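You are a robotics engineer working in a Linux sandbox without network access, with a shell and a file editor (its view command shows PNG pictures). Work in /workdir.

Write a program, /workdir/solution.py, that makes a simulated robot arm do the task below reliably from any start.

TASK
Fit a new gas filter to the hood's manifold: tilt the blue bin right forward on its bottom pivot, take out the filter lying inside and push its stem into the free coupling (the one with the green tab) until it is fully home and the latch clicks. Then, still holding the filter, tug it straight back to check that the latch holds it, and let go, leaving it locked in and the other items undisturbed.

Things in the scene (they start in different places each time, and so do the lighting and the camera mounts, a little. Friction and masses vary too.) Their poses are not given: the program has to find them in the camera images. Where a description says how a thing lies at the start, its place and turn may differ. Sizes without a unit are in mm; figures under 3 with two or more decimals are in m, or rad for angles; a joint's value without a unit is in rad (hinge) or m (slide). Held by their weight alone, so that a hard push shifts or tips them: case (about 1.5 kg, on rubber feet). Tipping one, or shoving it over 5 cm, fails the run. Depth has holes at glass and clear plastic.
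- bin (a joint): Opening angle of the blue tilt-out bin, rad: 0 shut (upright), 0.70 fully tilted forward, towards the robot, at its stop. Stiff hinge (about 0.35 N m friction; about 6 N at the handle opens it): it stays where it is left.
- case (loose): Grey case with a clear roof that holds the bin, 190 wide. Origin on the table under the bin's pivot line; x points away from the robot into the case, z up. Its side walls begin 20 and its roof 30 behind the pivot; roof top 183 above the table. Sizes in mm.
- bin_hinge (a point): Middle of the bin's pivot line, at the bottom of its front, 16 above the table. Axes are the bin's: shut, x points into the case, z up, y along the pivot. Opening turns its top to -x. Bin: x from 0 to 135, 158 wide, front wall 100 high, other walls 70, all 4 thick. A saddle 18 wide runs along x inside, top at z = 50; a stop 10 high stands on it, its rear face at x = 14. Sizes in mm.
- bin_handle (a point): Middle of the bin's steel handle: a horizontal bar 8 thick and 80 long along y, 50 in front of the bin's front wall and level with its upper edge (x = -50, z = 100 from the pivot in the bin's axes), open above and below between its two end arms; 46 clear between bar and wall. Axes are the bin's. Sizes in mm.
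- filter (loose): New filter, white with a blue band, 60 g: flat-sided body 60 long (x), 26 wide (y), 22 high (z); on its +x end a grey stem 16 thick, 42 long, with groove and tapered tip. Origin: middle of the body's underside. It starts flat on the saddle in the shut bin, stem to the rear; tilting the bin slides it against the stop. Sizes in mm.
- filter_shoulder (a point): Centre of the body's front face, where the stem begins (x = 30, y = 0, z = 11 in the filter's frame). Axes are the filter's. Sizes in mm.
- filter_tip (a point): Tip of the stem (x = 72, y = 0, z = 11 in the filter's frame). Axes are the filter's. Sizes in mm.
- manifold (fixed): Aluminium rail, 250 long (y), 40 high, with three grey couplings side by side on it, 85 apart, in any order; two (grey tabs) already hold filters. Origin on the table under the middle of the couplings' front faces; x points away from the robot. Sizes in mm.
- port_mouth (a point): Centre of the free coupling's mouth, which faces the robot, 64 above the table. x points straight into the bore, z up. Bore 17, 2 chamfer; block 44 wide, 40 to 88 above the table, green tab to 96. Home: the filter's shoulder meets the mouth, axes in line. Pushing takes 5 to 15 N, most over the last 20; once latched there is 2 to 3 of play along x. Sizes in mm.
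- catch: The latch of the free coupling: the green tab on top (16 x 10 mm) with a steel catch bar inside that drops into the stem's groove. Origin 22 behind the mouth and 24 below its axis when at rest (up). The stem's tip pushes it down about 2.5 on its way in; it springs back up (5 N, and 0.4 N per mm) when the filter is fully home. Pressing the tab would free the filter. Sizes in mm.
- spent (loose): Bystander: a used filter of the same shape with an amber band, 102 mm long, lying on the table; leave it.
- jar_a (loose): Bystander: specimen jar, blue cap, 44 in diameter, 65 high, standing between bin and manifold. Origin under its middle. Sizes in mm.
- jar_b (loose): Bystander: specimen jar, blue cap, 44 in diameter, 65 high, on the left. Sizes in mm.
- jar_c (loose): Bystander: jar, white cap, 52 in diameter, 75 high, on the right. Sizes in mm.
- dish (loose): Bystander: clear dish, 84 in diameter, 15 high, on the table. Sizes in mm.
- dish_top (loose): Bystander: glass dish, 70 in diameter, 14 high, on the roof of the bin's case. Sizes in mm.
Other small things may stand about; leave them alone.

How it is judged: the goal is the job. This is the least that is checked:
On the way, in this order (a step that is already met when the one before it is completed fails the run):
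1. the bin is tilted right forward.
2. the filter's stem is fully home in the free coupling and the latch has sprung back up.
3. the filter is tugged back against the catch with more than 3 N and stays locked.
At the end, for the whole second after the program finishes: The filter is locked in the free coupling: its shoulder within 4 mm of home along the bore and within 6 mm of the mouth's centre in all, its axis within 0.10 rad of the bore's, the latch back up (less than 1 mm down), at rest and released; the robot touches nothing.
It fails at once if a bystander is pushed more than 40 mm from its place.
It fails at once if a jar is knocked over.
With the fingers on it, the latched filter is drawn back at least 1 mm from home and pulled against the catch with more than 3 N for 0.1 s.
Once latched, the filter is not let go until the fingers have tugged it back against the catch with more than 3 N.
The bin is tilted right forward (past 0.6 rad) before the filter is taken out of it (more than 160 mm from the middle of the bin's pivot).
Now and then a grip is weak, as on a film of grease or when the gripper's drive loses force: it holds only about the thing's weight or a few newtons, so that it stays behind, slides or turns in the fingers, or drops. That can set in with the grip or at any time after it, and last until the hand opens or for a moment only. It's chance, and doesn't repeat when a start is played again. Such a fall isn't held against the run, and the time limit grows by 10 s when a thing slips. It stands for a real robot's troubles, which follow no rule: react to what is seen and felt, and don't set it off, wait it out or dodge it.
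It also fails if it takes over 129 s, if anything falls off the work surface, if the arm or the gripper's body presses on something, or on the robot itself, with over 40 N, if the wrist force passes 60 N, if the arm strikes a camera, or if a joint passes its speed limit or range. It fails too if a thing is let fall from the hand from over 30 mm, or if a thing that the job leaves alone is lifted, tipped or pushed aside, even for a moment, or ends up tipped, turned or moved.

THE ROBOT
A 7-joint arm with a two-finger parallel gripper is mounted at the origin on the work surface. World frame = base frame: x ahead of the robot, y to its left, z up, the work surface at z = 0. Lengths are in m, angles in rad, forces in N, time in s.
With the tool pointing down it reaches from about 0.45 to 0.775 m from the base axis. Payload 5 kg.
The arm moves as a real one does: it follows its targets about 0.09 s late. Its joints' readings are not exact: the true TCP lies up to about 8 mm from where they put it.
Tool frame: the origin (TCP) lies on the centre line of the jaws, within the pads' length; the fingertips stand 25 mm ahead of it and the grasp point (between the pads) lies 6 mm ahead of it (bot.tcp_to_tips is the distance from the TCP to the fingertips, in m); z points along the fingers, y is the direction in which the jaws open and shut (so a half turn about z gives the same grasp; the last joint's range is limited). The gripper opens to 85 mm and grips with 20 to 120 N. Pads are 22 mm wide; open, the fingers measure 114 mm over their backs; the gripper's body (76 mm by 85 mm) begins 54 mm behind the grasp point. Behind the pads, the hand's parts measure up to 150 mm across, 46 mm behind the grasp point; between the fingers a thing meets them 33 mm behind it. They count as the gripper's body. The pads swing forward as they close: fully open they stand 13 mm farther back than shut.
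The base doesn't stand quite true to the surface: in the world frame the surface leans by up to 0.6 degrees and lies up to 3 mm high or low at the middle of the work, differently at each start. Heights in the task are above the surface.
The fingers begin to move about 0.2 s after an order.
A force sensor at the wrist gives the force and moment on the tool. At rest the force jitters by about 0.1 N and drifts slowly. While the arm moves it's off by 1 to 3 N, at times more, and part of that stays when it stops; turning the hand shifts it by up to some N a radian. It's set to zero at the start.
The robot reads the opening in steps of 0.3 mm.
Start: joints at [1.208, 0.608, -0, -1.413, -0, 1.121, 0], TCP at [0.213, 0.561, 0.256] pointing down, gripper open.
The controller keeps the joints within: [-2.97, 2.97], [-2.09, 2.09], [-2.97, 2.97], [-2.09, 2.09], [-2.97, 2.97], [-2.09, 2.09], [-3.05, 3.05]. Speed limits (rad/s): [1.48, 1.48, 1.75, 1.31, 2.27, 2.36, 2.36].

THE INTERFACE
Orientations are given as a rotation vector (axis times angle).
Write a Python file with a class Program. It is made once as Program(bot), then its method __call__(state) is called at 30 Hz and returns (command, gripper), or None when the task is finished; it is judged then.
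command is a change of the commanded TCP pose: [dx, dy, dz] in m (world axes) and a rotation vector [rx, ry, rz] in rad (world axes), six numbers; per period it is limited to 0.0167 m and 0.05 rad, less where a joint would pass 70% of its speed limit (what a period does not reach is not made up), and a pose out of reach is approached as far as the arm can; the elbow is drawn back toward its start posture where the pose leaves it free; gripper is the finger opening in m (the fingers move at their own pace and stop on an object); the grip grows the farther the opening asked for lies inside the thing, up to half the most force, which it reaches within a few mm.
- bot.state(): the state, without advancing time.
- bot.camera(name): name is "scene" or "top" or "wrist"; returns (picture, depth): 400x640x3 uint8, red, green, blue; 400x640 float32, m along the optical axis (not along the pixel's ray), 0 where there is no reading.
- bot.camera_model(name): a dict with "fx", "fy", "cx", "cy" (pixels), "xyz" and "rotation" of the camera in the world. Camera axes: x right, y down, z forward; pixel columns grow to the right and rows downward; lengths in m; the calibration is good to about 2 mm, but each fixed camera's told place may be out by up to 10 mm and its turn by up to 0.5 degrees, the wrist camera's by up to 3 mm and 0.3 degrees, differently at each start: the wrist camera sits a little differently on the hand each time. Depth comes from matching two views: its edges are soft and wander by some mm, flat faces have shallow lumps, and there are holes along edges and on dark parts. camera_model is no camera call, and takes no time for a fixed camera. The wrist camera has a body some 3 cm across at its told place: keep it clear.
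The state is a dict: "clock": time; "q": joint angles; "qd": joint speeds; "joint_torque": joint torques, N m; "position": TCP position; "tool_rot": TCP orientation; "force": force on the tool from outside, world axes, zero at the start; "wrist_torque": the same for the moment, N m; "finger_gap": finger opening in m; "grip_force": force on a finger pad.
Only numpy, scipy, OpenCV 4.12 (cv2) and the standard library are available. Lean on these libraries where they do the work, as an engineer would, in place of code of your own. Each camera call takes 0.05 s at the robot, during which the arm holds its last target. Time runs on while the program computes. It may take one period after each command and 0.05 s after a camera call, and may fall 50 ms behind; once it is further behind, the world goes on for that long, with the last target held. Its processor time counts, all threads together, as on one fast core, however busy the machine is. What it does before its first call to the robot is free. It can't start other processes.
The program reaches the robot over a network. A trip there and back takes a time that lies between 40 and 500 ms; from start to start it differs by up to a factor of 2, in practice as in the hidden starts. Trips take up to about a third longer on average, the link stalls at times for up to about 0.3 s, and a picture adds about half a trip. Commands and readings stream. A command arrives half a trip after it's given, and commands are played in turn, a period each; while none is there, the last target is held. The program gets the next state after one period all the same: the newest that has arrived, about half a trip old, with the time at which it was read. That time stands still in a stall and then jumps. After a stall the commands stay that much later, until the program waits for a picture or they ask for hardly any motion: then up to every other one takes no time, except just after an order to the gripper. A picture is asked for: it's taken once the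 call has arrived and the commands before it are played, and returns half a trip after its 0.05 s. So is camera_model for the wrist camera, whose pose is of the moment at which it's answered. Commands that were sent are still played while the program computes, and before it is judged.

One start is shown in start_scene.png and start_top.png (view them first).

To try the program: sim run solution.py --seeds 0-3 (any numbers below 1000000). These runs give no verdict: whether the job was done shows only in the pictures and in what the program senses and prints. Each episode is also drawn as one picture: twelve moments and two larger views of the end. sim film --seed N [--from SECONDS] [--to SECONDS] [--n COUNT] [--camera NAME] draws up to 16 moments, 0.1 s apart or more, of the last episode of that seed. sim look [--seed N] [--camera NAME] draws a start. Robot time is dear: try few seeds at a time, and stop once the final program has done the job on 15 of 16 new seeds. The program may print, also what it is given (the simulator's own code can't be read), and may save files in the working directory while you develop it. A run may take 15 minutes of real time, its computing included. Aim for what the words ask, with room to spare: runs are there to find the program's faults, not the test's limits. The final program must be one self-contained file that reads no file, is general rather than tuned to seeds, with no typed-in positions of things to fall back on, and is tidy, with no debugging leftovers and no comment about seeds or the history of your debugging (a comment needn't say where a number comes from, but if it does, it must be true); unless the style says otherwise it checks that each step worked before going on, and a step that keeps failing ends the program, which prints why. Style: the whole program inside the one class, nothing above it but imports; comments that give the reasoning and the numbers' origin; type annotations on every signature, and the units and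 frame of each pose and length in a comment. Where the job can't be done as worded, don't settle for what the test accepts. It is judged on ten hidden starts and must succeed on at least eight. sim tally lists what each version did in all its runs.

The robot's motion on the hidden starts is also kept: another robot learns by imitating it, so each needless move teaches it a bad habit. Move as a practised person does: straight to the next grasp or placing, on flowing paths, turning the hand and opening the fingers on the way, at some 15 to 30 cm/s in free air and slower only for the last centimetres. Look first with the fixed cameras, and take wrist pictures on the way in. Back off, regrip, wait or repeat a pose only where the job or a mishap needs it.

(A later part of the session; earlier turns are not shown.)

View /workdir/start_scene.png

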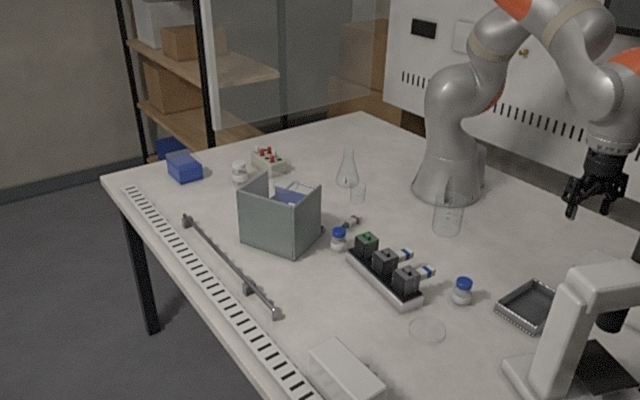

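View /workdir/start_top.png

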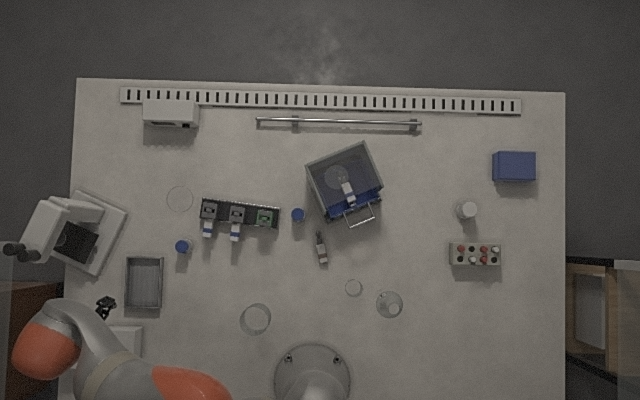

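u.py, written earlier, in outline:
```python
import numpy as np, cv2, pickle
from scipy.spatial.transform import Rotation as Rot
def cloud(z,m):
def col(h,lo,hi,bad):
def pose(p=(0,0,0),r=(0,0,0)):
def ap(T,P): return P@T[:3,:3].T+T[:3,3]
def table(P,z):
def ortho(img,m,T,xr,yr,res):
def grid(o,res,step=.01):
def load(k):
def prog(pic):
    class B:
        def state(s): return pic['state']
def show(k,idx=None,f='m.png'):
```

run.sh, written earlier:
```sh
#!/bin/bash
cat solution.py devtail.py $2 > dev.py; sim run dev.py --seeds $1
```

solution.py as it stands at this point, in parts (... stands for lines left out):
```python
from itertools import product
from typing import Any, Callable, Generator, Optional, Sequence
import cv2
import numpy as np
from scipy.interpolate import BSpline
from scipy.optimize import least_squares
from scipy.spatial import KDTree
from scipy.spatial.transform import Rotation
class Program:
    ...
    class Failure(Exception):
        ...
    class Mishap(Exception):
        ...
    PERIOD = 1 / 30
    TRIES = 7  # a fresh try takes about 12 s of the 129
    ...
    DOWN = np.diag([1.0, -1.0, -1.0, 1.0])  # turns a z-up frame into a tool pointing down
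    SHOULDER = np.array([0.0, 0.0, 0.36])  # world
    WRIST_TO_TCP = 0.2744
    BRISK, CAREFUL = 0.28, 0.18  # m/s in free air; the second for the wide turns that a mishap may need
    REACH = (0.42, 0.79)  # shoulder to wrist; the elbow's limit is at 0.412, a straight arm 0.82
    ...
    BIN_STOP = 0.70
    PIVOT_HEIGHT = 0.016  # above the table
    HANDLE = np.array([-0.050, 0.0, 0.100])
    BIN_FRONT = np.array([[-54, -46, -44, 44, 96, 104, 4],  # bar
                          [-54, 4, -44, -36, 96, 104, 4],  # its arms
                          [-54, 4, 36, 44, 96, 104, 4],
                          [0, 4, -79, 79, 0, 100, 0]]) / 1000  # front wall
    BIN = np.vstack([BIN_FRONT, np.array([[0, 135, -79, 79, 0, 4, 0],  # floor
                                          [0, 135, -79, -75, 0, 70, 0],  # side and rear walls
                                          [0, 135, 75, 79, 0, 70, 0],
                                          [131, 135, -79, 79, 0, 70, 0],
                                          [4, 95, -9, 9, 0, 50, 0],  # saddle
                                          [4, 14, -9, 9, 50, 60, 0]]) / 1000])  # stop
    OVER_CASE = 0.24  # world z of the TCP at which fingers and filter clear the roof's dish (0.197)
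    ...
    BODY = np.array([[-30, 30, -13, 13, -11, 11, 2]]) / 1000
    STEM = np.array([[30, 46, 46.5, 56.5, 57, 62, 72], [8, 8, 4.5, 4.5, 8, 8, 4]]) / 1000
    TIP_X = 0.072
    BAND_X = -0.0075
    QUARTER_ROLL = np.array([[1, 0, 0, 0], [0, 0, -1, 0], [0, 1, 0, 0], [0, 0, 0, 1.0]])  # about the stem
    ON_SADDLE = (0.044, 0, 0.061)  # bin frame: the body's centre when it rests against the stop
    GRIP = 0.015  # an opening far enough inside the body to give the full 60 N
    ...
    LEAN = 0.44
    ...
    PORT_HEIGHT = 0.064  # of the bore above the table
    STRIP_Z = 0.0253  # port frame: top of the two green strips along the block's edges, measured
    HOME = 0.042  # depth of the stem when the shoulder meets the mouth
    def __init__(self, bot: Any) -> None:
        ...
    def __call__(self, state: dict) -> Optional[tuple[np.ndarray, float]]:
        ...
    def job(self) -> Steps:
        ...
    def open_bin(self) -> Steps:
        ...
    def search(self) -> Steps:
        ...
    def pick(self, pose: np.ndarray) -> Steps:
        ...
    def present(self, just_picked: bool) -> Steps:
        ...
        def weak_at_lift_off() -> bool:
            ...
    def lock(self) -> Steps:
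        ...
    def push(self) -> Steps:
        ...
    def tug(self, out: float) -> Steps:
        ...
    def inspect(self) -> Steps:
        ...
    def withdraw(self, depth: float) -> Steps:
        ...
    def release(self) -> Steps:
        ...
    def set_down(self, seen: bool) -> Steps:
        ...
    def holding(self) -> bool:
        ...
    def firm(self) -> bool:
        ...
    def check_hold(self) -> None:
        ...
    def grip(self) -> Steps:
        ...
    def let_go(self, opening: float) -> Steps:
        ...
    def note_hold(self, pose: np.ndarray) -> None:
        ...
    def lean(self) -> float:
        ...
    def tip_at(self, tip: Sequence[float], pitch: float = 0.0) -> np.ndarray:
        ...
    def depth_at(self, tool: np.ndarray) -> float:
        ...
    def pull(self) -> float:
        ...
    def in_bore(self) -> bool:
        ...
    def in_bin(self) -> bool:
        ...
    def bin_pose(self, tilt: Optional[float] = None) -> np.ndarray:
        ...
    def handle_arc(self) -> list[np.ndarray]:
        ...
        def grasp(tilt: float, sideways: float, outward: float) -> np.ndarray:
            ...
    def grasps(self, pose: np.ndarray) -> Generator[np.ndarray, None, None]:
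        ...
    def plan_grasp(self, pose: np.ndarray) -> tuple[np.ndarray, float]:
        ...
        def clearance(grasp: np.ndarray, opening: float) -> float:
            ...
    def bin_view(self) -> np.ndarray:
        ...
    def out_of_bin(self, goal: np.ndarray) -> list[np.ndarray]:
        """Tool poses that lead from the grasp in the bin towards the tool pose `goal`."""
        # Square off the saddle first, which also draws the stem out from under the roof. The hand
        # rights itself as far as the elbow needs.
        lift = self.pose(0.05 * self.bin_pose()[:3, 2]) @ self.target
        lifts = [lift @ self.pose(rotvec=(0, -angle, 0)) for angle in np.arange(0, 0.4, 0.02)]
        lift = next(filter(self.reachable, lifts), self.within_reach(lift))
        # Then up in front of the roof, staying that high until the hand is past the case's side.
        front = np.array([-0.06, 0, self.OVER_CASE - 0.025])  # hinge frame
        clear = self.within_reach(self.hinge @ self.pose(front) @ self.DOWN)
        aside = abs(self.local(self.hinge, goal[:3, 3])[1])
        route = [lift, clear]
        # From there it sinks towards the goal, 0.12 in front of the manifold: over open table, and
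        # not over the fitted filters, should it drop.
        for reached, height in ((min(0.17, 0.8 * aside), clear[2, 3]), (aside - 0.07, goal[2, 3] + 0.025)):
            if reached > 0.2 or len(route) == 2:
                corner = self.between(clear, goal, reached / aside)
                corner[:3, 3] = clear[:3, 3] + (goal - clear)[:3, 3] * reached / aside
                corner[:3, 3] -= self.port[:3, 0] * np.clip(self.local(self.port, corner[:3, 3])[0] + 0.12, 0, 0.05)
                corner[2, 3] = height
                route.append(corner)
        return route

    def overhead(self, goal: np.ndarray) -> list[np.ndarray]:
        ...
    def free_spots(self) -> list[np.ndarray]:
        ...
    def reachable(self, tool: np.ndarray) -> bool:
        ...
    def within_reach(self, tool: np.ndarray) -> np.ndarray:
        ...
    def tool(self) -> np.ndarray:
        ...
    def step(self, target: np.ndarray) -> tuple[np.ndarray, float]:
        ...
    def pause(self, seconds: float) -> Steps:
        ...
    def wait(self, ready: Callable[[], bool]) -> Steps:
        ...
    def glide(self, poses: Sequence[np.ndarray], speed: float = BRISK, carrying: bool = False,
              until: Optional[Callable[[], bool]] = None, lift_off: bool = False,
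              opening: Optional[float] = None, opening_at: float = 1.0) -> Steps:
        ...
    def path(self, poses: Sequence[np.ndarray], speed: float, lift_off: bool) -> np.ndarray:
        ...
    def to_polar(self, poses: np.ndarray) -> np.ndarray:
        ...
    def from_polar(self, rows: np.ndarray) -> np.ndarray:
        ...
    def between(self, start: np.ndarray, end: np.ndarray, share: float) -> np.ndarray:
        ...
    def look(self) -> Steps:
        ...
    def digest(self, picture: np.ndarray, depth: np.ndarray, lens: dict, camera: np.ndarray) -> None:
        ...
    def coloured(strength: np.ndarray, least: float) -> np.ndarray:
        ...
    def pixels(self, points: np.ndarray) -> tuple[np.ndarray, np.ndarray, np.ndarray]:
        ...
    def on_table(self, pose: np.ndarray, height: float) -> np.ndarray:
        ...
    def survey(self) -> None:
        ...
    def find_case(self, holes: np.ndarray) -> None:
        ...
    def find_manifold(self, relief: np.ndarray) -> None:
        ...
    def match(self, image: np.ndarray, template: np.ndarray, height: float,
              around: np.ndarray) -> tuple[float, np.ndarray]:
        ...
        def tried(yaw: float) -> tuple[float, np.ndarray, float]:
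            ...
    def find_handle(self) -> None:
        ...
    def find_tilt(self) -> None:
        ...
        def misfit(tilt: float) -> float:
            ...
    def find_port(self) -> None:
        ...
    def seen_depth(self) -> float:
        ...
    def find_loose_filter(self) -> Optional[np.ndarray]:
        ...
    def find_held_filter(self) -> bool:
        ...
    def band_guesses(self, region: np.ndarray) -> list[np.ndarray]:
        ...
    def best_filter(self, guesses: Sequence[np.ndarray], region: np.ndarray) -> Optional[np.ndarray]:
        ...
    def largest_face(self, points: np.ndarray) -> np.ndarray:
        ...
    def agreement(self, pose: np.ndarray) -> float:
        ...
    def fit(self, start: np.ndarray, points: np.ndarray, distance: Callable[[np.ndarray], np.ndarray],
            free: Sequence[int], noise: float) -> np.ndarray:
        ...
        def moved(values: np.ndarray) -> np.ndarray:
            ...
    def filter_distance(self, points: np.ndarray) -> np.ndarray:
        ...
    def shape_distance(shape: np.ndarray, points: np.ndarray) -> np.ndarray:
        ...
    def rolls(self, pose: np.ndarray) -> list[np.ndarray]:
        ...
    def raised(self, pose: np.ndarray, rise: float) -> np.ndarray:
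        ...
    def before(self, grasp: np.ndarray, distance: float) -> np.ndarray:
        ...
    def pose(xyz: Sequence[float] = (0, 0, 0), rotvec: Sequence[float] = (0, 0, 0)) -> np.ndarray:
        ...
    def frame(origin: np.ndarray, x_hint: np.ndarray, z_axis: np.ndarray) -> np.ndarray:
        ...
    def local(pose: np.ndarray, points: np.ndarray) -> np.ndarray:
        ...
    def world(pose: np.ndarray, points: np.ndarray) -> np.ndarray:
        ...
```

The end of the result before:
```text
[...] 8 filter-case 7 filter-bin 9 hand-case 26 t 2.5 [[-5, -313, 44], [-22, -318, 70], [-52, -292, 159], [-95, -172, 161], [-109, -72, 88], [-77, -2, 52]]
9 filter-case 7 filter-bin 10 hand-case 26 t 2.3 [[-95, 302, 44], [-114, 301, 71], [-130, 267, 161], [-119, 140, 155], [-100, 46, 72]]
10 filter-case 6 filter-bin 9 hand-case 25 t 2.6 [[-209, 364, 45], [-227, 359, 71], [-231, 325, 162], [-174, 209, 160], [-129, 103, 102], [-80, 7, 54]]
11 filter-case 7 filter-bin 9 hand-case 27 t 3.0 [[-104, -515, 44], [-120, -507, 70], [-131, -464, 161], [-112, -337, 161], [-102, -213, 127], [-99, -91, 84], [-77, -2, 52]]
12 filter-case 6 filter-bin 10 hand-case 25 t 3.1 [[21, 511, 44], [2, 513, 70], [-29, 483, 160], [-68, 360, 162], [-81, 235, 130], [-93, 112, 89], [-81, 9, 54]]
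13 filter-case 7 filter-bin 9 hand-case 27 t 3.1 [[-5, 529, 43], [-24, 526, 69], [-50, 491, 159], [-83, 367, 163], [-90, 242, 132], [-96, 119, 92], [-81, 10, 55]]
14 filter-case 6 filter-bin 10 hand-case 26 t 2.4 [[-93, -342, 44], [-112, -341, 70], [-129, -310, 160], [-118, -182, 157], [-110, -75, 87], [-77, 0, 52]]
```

```bash
cd /workdir; sed -i 's/self.pose(0.05 \* self.bin_pose/self.pose(0.075 * self.bin_pose/; s/front = np.array(\[-0.06, 0/front = np.array([-0.07, 0/' solution.py; OMP_NUM_THREADS=1 python3 t9.py | grep filter-case | cut -c1-60
cat > f_weak.py <<'E'
Dev=Program
class Program(Dev):
    """test only: slackens the grip from a given phase until the hand next opens"""
    def fault(s,r):
        s.w=getattr(s,'w',0)
        if s.w==0 and s.phase==PHASE and s.depth_at(s.target)>AT: s.w=1; print('WEAK',s.state['clock'])
        if s.w==1:
            if r[1]>.02: s.w=2
            else: return r[0],.02585
        return r
E
(echo "PHASE='push';AT=0.0"; cat f_weak.py) > fa.py; (echo "PHASE='push';AT=0.0435"; cat f_weak.py) > fb.py
./run.sh 8 f_drop.py; ./run.sh 10 f_drop.py; ./run.sh 12 fa.py; ./run.sh 13 fb.py
```

```text
2 filter-case 10 filter-bin 8 hand-case 21 t 2.2 [[-61, -258
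3 filter-case 8 filter-bin 10 hand-case 24 t 2.4 [[-17, 298,
4 filter-case 10 filter-bin 9 hand-case 26 t 3.1 [[11, -495,
5 filter-case 10 filter-bin 10 hand-case 26 t 2.2 [[-129, 26
8 filter-case 11 filter-bin 9 hand-case 26 t 2.5 [[-5, -313,
9 filter-case 10 filter-bin 10 hand-case 26 t 2.4 [[-95, 302
10 filter-case 12 filter-bin 9 hand-case 25 t 2.6 [[-209, 36
11 filter-case 12 filter-bin 8 hand-case 27 t 3.0 [[-104, -5
12 filter-case 10 filter-bin 10 hand-case 25 t 3.1 [[21, 511
13 filter-case 11 filter-bin 9 hand-case 27 t 3.1 [[-5, 529,
14 filter-case 10 filter-bin 10 hand-case 26 t 2.5 [[-93, -3
seed 8: ran (64.15 s, 0.87 s of it while the program computed)
  peaks (forces smoothed over 0.04 s; joint_speed as a share of its limit): {'wrist_N': 33.53, 'joint_speed': 0.54}
  printed:
      log 15
      [6.7] hinge [0.54 0.25] d[-7.  9. -6.]
      [12.4] tilt 0.700 d[-0.4  1.   0.3] | grasp 0.046 inbin [43.  3. 61.] | hold [ 71.4  -0.  -12.2] 25.2
    DROP 0.54 [ 0.4203 -0.0594  0.1841]
    At 14.6 s the filter left the fingers; trying again.
      [18.4] grasp 0.046 inbin [-134. -331.  104.]
      [24.1] hold [80.  0. 22.] 0.0
    At 34.0 s the filter sat badly in the fingers and was put down; trying again.
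      [35.6] port d[1.8 4.7 2. ] -1.0deg | hold [81.8 -1.4  9.8] 10.6 | grasp 0.046 inbin [-192. -502.  151.]
      [41.4] hold [ 71.4   0.  -12.2] 25.2 | port d[ 0.4 -0.4 -0.1] -0.0deg | hold [ 71.4   0.1 -12.3] 25.2
    At 43.8 s the stem jammed; trying again.
      [47.6] push False 0.9 F[-20.   0.   4.] | LOST 0.5 | seen 1.1 | sag -0.253 z3.8 | LOST 0.5 | port d[ 0.   0.1 -0.1] -0.0deg | hold [74.  -1.2 -5.7] 21.2
    At 48.9 s the filter sat badly in the fingers and was put down; trying again.
      [53.3] grasp 0.046 inbin [-195. -503.  153.] | hold [ 71.4  -0.  -12.2] 25.2 | port d[-0.1 -0.1  0. ] -0.1deg | hold [ 71.3  -0.6 -12.2] 25.2
    Done: the filter is locked in and has held a tug.
      [62.1] push True 41.6 F[-21.  -3.   3.] | tug True 38.3 11N | seen 40.2 | sag 0.056 z8.8
      q4 -2.073 q6 0.38 q7 2.88
seed 8 drawn, picture: /workdir/pics/film_31_8.png
1 run
seed 10: stopped at 24.80 s: the force at the wrist passed 60 N (24.8 s, 0.45 s of it while the program computed)
  peaks (forces smoothed over 0.04 s; joint_speed as a share of its limit): {'wrist_N': 76.57, 'joint_speed': 0.54}
  printed:
      log 16
      [6.3] hinge [0.52 0.24] d[-7. -1. -5.]
      [12.0] tilt 0.702 d[ 0.3 -0.7  0.4] | grasp 0.046 inbin [44.  3. 61.] | hold [ 71.4  -0.  -12.2] 25.2
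    DROP 0.38 [0.4518 0.0355 0.2157]
    At 13.3 s the filter left the fingers; trying again.
      [24.3] grasp 0.046 inbin [ -19. -336.    6.]
seed 10 drawn, picture: /workdir/pics/film_32_10.png
1 run
seed 12: ran (33.49 s, 0.31 s of it while the program computed)
  peaks (forces smoothed over 0.04 s; joint_speed as a share of its limit): {'wrist_N': 22.32, 'joint_speed': 0.53}
  printed:
      log 17
      [6.2] hinge [ 0.5  -0.21] d[-3.  0.  3.]
    The bin is tilted only 0.65 rad; pulling again.
      [11.6] tilt 0.646 d[-0.  -5.   1.8]
      [22.2] tilt 0.693 d[ 2.5  0.2 -0.7] | grasp 0.046 inbin [43. -0. 61.] | hold [ 71.4  -0.  -12.2] 25.2
    WEAK 24.3333
      [27.7] port d[-4.5 -8.7 -3.5] 0.6deg | hold [ 71.8  -0.  -12.6] 25.4
    Done: the filter is locked in and has held a tug.
      [31.6] push False 46.0 F[-9. -0. -1.] | seen 42.2 | sag -0.001 z11.7 | tug True 42.8 12N | seen 40.8 | sag 0.032 z9.6
      q4 -2.019 q6 0.35 q7 1.73
seed 12 drawn, picture: /workdir/pics/film_33_12.png
1 run
seed 13: stopped at 20.44 s: the force at the wrist passed 60 N (20.44 s, 0.31 s of it while the program computed)
  peaks (forces smoothed over 0.04 s; joint_speed as a share of its limit): {'wrist_N': 60.95, 'joint_speed': 0.52}
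  printed:
      log 18
      [6.5] hinge [ 0.51 -0.17] d[-13.  -1.   8.]
      [12.3] tilt 0.701 d[-0.3 -2.5  0.3] | grasp 0.046 inbin [44. -1. 61.]
      [18.1] hold [ 71.4  -0.  -12.2] 25.2 | port d[-3.1 -9.5 -4.5] 0.3deg | hold [ 70.7  -0.1 -12.6] 25.8
seed 13 drawn, picture: /workdir/pics/film_34_13.png
1 run
```

```bash
cd /workdir; python3 -c "
from u import *
print('A'); trace(15,39.8,43,'port',4)
print('B'); trace(16,22.3,25,'port',4)
print('C'); trace(18,18.6,21,'port',2)
print('D'); trace(17,5.8,8.8,'hinge',5)
L,P=load(16); print([round(p['state']['clock'],1) for p in P]); show(16,list(range(3,len(P))))
"
```

View /workdir/m.png

View /workdir/pics/film_32_10.png

```text
A
39.80 cmd [-8.1  0.1 33.6] is [-4.43  0.36 50.26] F [-0.7  2.1 -0.4] M [ 0.   -0.24 -0.02] op 15.0 gap 24.5 g 59
40.01 cmd [-9.9  0.  22. ] is [-4.53  0.33 49.92] F [-0.8  2.1 -0.1] M [ 0.01 -0.22 -0.02] op 15.0 gap 24.5 g 61
40.11 cmd [-10.3  -0.   10.1] is [-4.75  0.34 48.89] F [-0.2  2.  -0.3] M [ 0.01 -0.26 -0.02] op 15.0 gap 25.8 g 4
40.25 cmd [-6.9 -0.   1.6] is [-5.27  0.22 47.11] F [-1.   1.6  0.8] M [-0.   -0.23 -0.02] op 15.0 gap 24.1 g 65
40.39 cmd [-2.5 -0.   0. ] is [-7.13  0.1  38.47] F [-0.4  2.4 -0.8] M [ 0.01 -0.31 -0.03] op 15.0 gap 24.1 g 65
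40.52 cmd [-2.  0. -0.] is [-9.06  0.04 27.19] F [ 0.5  1.7 -0. ] M [ 0.01 -0.37 -0.05] op 15.0 gap 24.1 g 65
40.65 cmd [-2.  0. -0.] is [-10.11   0.    16.1 ] F [-0.3  2.1  0.3] M [ 0.01 -0.44 -0.02] op 15.0 gap 24.1 g 65
40.79 cmd [-2.  0. -0.] is [-8.64  0.01  4.92] F [ 0.5  1.6 -1.4] M [-0.01 -0.51 -0.02] op 15.0 gap 24.1 g 65
40.92 cmd [-1.7  0.   0. ] is [-4.05  0.07  0.42] F [ 0.9  2.1 -0.8] M [ 0.01 -0.57 -0.02] op 15.0 gap 24.1 g 65
41.07 cmd [-0.5  0.   0. ] is [-2.09  0.04 -0.03] F [-0.4  2.2  0.1] M [-0.01 -0.54 -0.02] op 15.0 gap 24.1 g 65
41.20 cmd [ 0.7 -0.   0. ] is [-1.98  0.01 -0.01] F [-0.6  2.2 -0. ] M [-0.   -0.52 -0.02] op 15.0 gap 24.1 g 65
41.34 cmd [ 1.5  0.  -0. ] is [-1.88 -0.   -0.  ] F [-0.8  2.1 -0.3] M [ 0.01 -0.52 -0.02] op 15.0 gap 24.1 g 65
41.45 cmd [ 2.1 -0.  -0. ] is [-1.08 -0.01  0.  ] F [-0.6  2.3 -0.1] M [-0.   -0.53 -0.01] op 15.0 gap 24.1 g 65
41.59 cmd [ 3.3 -0.  -0. ] is [ 0.17  0.   -0.  ] F [-2.   2.1 -0. ] M [-0.02 -0.18 -0.02] op 15.0 gap 24.1 g 65
41.73 cmd [3.9 0.  0. ] is [ 0.54 -0.01 -0.11] F [-10.9   2.3   1.7] M [-0.01  1.59 -0.03] op 15.0 gap 24.1 g 65
41.85 cmd [ 4.2  0.  -0. ] is [ 0.68 -0.02 -0.17] F [-14.8   2.4   2.6] M [ 0.02  2.45 -0.04] op 15.0 gap 24.1 g 65
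41.99 cmd [ 4.3 -0.   0. ] is [ 0.99 -0.03 -0.27] F [-23.7   2.4   4.5] M [ 0.05  4.28 -0.04] op 15.0 gap 24.1 g 64
42.13 cmd [ 3.3 -0.   0. ] is [ 1.25 -0.05 -0.38] F [-30.4   2.4   6. ] M [ 0.06  5.67 -0.04] op 15.0 gap 24.1 g 64
42.27 cmd [ 1.5 -0.   0. ] is [ 1.34 -0.05 -0.42] F [-32.5   2.5   6.6] M [ 0.09  6.09 -0.05] op 15.0 gap 24.1 g 64
42.38 cmd [0.9 0.  0. ] is [ 1.38 -0.06 -0.44] F [-33.7   2.4   6.8] M [ 0.09  6.33 -0.05] op 15.0 gap 24.1 g 64
B
22.39 cmd [ -3.7 245.5 219.7] is [ 17.65 301.4  218.51] F [-0.3  1.   0.1] M [-0.43  0.1   0.  ] op 46.0 gap 45.9 g 0
22.52 cmd [-11.7 226.3 218.7] is [ 11.52 284.29 219.26] F [ 0.4 -0.9 -0.9] M [-0.46  0.08 -0.01] op 46.0 gap 45.9 g 0
22.65 cmd [-20.1 207.1 215.5] is [  4.47 265.71 219.73] F [-0.1 -0.9 -0.2] M [-0.48  0.05 -0.02] op 46.0 gap 45.9 g 0
22.77 cmd [-23.  200.2 205.5] is [ -2.58 248.02 219.69] F [ 0.9 -0.2 -0.3] M [-0.5   0.03 -0.02] op 46.0 gap 45.9 g 0
22.90 cmd [-22.7 200.  182. ] is [-10.03 230.11 218.93] F [-0.2  0.  -0. ] M [-0.55 -0.03 -0.01] op 46.0 gap 45.9 g 0
23.02 cmd [-22.3 199.8 158. ] is [-17.76 212.09 216.45] F [-0.4 -0.8  1.1] M [-0.59 -0.04 -0.03] op 46.0 gap 45.9 g 0
23.18 cmd [-22.  199.6 134.1] is [-22.46 200.68 206.55] F [-0.2 -0.9  2.2] M [-0.55 -0.07 -0.02] op 46.0 gap 45.9 g 0
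23.32 cmd [-21.7 199.4 113.8] is [-22.6  199.95 183.59] F [-0.5 -0.9  1.4] M [-0.58 -0.08 -0.02] op 46.0 gap 45.9 g 0
23.43 cmd [-21.6 199.3 105. ] is [-22.32 199.75 164.26] F [-0.4 -0.3 -0.2] M [-0.56 -0.06 -0.04] op 46.0 gap 45.9 g 0
23.57 cmd [-21.6 199.3 104.2] is [-21.98 199.57 137.39] F [ 0.3 -0.2  1.3] M [-0.59 -0.09 -0.03] op 46.0 gap 45.9 g 0
24.24 cmd [-21.6 199.3 103.6] is [-21.56 199.33 104.17] F [-0.4 -0.3  0.2] M [-0.58 -0.08 -0.02] op 46.0 gap 45.9 g 0
24.37 cmd [-21.4 199.3  96.1] is [-21.57 199.32 104.17] F [-0.4 -0.3  0.2] M [-0.59 -0.08 -0.02] op 46.0 gap 45.9 g 0
24.51 cmd [-21.2 199.1  78. ] is [-21.57 199.32 104.16] F [-0.4 -0.2  0.2] M [-0.58 -0.08 -0.03] op 46.0 gap 45.9 g 0
24.64 cmd [-20.9 198.9  56.8] is [-21.51 199.29 103.11] F [ 0.3 -0.2  1.3] M [-0.58 -0.1  -0.03] op 46.0 gap 45.9 g 0
C
18.63 cmd [ 0.7 -0.  -0. ] is [-1.76  0.25  1.07] F [ 5.8 -1.8 28.8] M [-0.26  2.04  0.28] op 15.0 gap 24.5 g 68
18.70 cmd [ 1.3 -0.  -0. ] is [-1.73  0.25  1.07] F [ 5.9 -1.9 28.6] M [-0.26  2.02  0.25] op 15.0 gap 24.5 g 68
18.77 cmd [ 1.8  0.  -0. ] is [-1.72  0.25  1.07] F [ 5.8 -2.  28.6] M [-0.26  2.02  0.27] op 15.0 gap 24.5 g 68
18.83 cmd [ 1.8  0.  -0. ] is [-1.72  0.25  1.07] F [ 5.6 -2.  28.5] M [-0.27  2.02  0.28] op 15.0 gap 24.5 g 68
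18.90 cmd [ 1.8 -0.  -0. ] is [-1.55  0.25  1.06] F [ 4.  -2.  28.2] M [-0.31  2.31  0.31] op 15.0 gap 24.5 g 68
18.97 cmd [ 2.1 -0.  -0. ] is [-1.21  0.22  1.01] F [ 2.5 -2.6 27.4] M [-0.41  2.57  0.38] op 15.0 gap 24.5 g 68
19.01 cmd [ 2.6 -0.  -0. ] is [-0.77  0.23  0.94] F [ 4.9 -1.1 20.2] M [-0.18  1.34  0.19] op 15.0 gap 24.5 g 67
19.10 cmd [ 3. -0. -0.] is [0.08 0.14 0.74] F [ 3.3 -1.9 18.7] M [-0.32  1.49  0.28] op 15.0 gap 24.5 g 67
19.16 cmd [ 3.6 -0.  -0. ] is [0.47 0.11 0.68] F [ 1.8 -1.9 18.2] M [-0.38  1.66  0.32] op 15.0 gap 24.5 g 67
19.22 cmd [ 4.2 -0.  -0. ] is [1.09 0.14 0.59] F [ 3.8 -0.4 12.3] M [-0.14  0.64  0.12] op 15.0 gap 24.5 g 66
19.29 cmd [ 4.9 -0.  -0. ] is [1.66 0.09 0.44] F [ 3.3 -0.2 10.1] M [-0.16  0.46  0.13] op 15.0 gap 24.5 g 66
19.37 cmd [ 5.3 -0.  -0. ] is [1.83 0.06 0.36] F [3.1 0.  8.7] M [-0.16  0.32  0.11] op 15.0 gap 24.5 g 66
19.43 cmd [ 5.4  0.  -0. ] is [1.92 0.06 0.34] F [2.7 0.1 8.2] M [-0.16  0.33  0.1 ] op 15.0 gap 24.5 g 66
19.50 cmd [ 5.5 -0.  -0. ] is [2.08 0.06 0.32] F [2.  0.1 7.7] M [-0.16  0.42  0.12] op 15.0 gap 24.5 g 66
19.57 cmd [ 5.7 -0.  -0. ] is [2.43 0.05 0.29] F [2.4 0.6 5.4] M [-0.05  0.01  0.02] op 15.0 gap 24.5 g 65
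19.63 cmd [ 6.2 -0.  -0. ] is [2.94 0.03 0.08] F [ 1.6  1.4 -0.7] M [-0.03 -0.55 -0.04] op 15.0 gap 24.5 g 64
19.70 cmd [ 7. -0. -0.] is [3.46 0.01 0.02] F [-0.3  1.5 -0.5] M [ 0.02 -0.11 -0.04] op 15.0 gap 24.5 g 64
19.72 cmd [ 8.1 -0.  -0. ] is [3.54 0.01 0.01] F [-1.5  1.5 -0.3] M [ 0.01  0.12 -0.04] op 15.0 gap 24.5 g 64
19.83 cmd [ 9.5 -0.  -0. ] is [ 3.94  0.04 -0.04] F [-9.5  1.1  2.2] M [-0.01  1.78 -0.03] op 15.0 gap 24.5 g 64
19.90 cmd [11.1 -0.  -0. ] is [ 4.06  0.05 -0.07] F [-11.7   1.1   2.6] M [-0.02  2.26 -0.03] op 15.0 gap 24.5 g 64
19.98 cmd [13.1 -0.  -0. ] is [ 4.11  0.06 -0.09] F [-12.7   1.1   3. ] M [-0.05  2.47 -0.04] op 15.0 gap 24.5 g 64
20.03 cmd [15.1 -0.  -0. ] is [ 4.15  0.07 -0.09] F [-13.8   1.2   3.1] M [-0.06  2.68 -0.03] op 15.0 gap 24.5 g 64
20.11 cmd [17.1 -0.  -0. ] is [ 4.25  0.08 -0.1 ] F [-16.4   0.9   3.7] M [-0.06  3.24 -0.04] op 15.0 gap 24.5 g 64
20.17 cmd [19.1 -0.  -0. ] is [ 4.37  0.09 -0.11] F [-20.    0.6   4.9] M [-0.06  3.95 -0.03] op 15.0 gap 24.5 g 64
20.23 cmd [18.8  0.  -0. ] is [ 4.6   0.11 -0.13] F [-27.2   0.7   6.4] M [-0.06  5.48 -0.03] op 15.0 gap 24.5 g 64
D
5.94 cmd [-50.   0. 117.] is [-49.93   0.03 143.96] F [-0.3  0.3 -0.3] M [ 0.   -0.02  0.  ] op 6.5 gap 28.1 g 0
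6.11 cmd [-50.  -0. 117.] is [-50.09   0.03 123.62] F [ 0.1 -0.5 -0.4] M [ 0.02 -0.    0.  ] op 6.5 gap 28.1 g 0
6.27 cmd [-50.  -0. 117.] is [-50.1    0.02 117.36] F [-0.7 -0.2 -0.4] M [ 0.02 -0.02  0.01] op 6.5 gap 28.1 g 0
6.43 cmd [-50.  -0. 117.] is [-49.83   0.01 117.03] F [-0.5 -0.3 -2.4] M [ 0.03 -0.11  0.05] op 6.5 gap 7.0 g 16
6.61 cmd [-52.1  -0.  115.9] is [-49.87   0.01 117.02] F [ 1.6 -0.2 -1.2] M [ 0.01 -0.33  0.04] op 6.5 gap 7.0 g 19
6.78 cmd [-60.   -0.  111.3] is [-49.88   0.02 117.01] F [ 1.9 -0.2 -0.7] M [ 0.05 -0.38  0.03] op 6.5 gap 7.0 g 19
6.93 cmd [-69.3  -0.  104.6] is [-51.01   0.02 116.38] F [4.  1.1 5.1] M [ 0.14 -0.78  0.02] op 6.5 gap 7.0 g 19
7.11 cmd [-78.  -0.  97.] is [-58.06   0.03 112.34] F [2.7 1.3 7.6] M [ 0.23 -0.77  0.05] op 6.5 gap 7.0 g 20
7.27 cmd [-85.8  -0.   88.6] is [-66.78   0.04 106.3 ] F [4.4 0.7 4. ] M [ 0.25 -1.32  0.04] op 6.5 gap 7.0 g 19
7.44 cmd [-92.7  -0.   79.4] is [-76.01   0.03  98.49] F [6.  0.4 4.4] M [ 0.26 -1.35  0.04] op 6.5 gap 7.0 g 19
7.61 cmd [-98.6  -0.   69.6] is [-83.98   0.03  90.18] F [3.8 1.  6.3] M [ 0.24 -1.    0.03] op 6.5 gap 7.0 g 20
7.78 cmd [-102.6   -0.    61.4] is [-91.02   0.03  81.1 ] F [2.4 1.2 5.6] M [ 0.18 -0.74  0.04] op 6.5 gap 7.0 g 20
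7.92 cmd [-103.5   -0.    59.2] is [-96.58   0.02  72.34] F [3.3 0.9 5.3] M [ 0.21 -0.96  0.04] op 13.0 gap 7.0 g 20
8.11 cmd [-103.5   -0.    59.2] is [-101.55    0.03   62.71] F [2.9 1.  4. ] M [ 0.22 -0.97  0.03] op 13.0 gap 7.0 g 20
8.28 cmd [-103.5   -0.    59.2] is [-102.88    0.01   59.7 ] F [ 1.9  0.7 13. ] M [ 0.17 -0.6   0.04] op 13.0 gap 7.0 g 20
8.44 cmd [-103.5    0.    60.4] is [-103.52    0.01   59.22] F [-0.5 -0.2  0. ] M [ 0.01 -0.02  0.01] op 13.0 gap 13.1 g 0
8.61 cmd [-102.7    0.    80.3] is [-103.52    0.01   59.21] F [-0.4  0.  -0.1] M [ 0.02 -0.02 -0.  ] op 13.0 gap 13.1 g 0
8.76 cmd [-95.2  -0.1 120.6] is [-103.57    0.02   59.79] F [-0.2  0.2 -1. ] M [ 0.01 -0.02  0.01] op 13.0 gap 13.1 g 0
[0.0, 3.5, 9.6, 14.4, 16.3, 19.4, 24.1]
```

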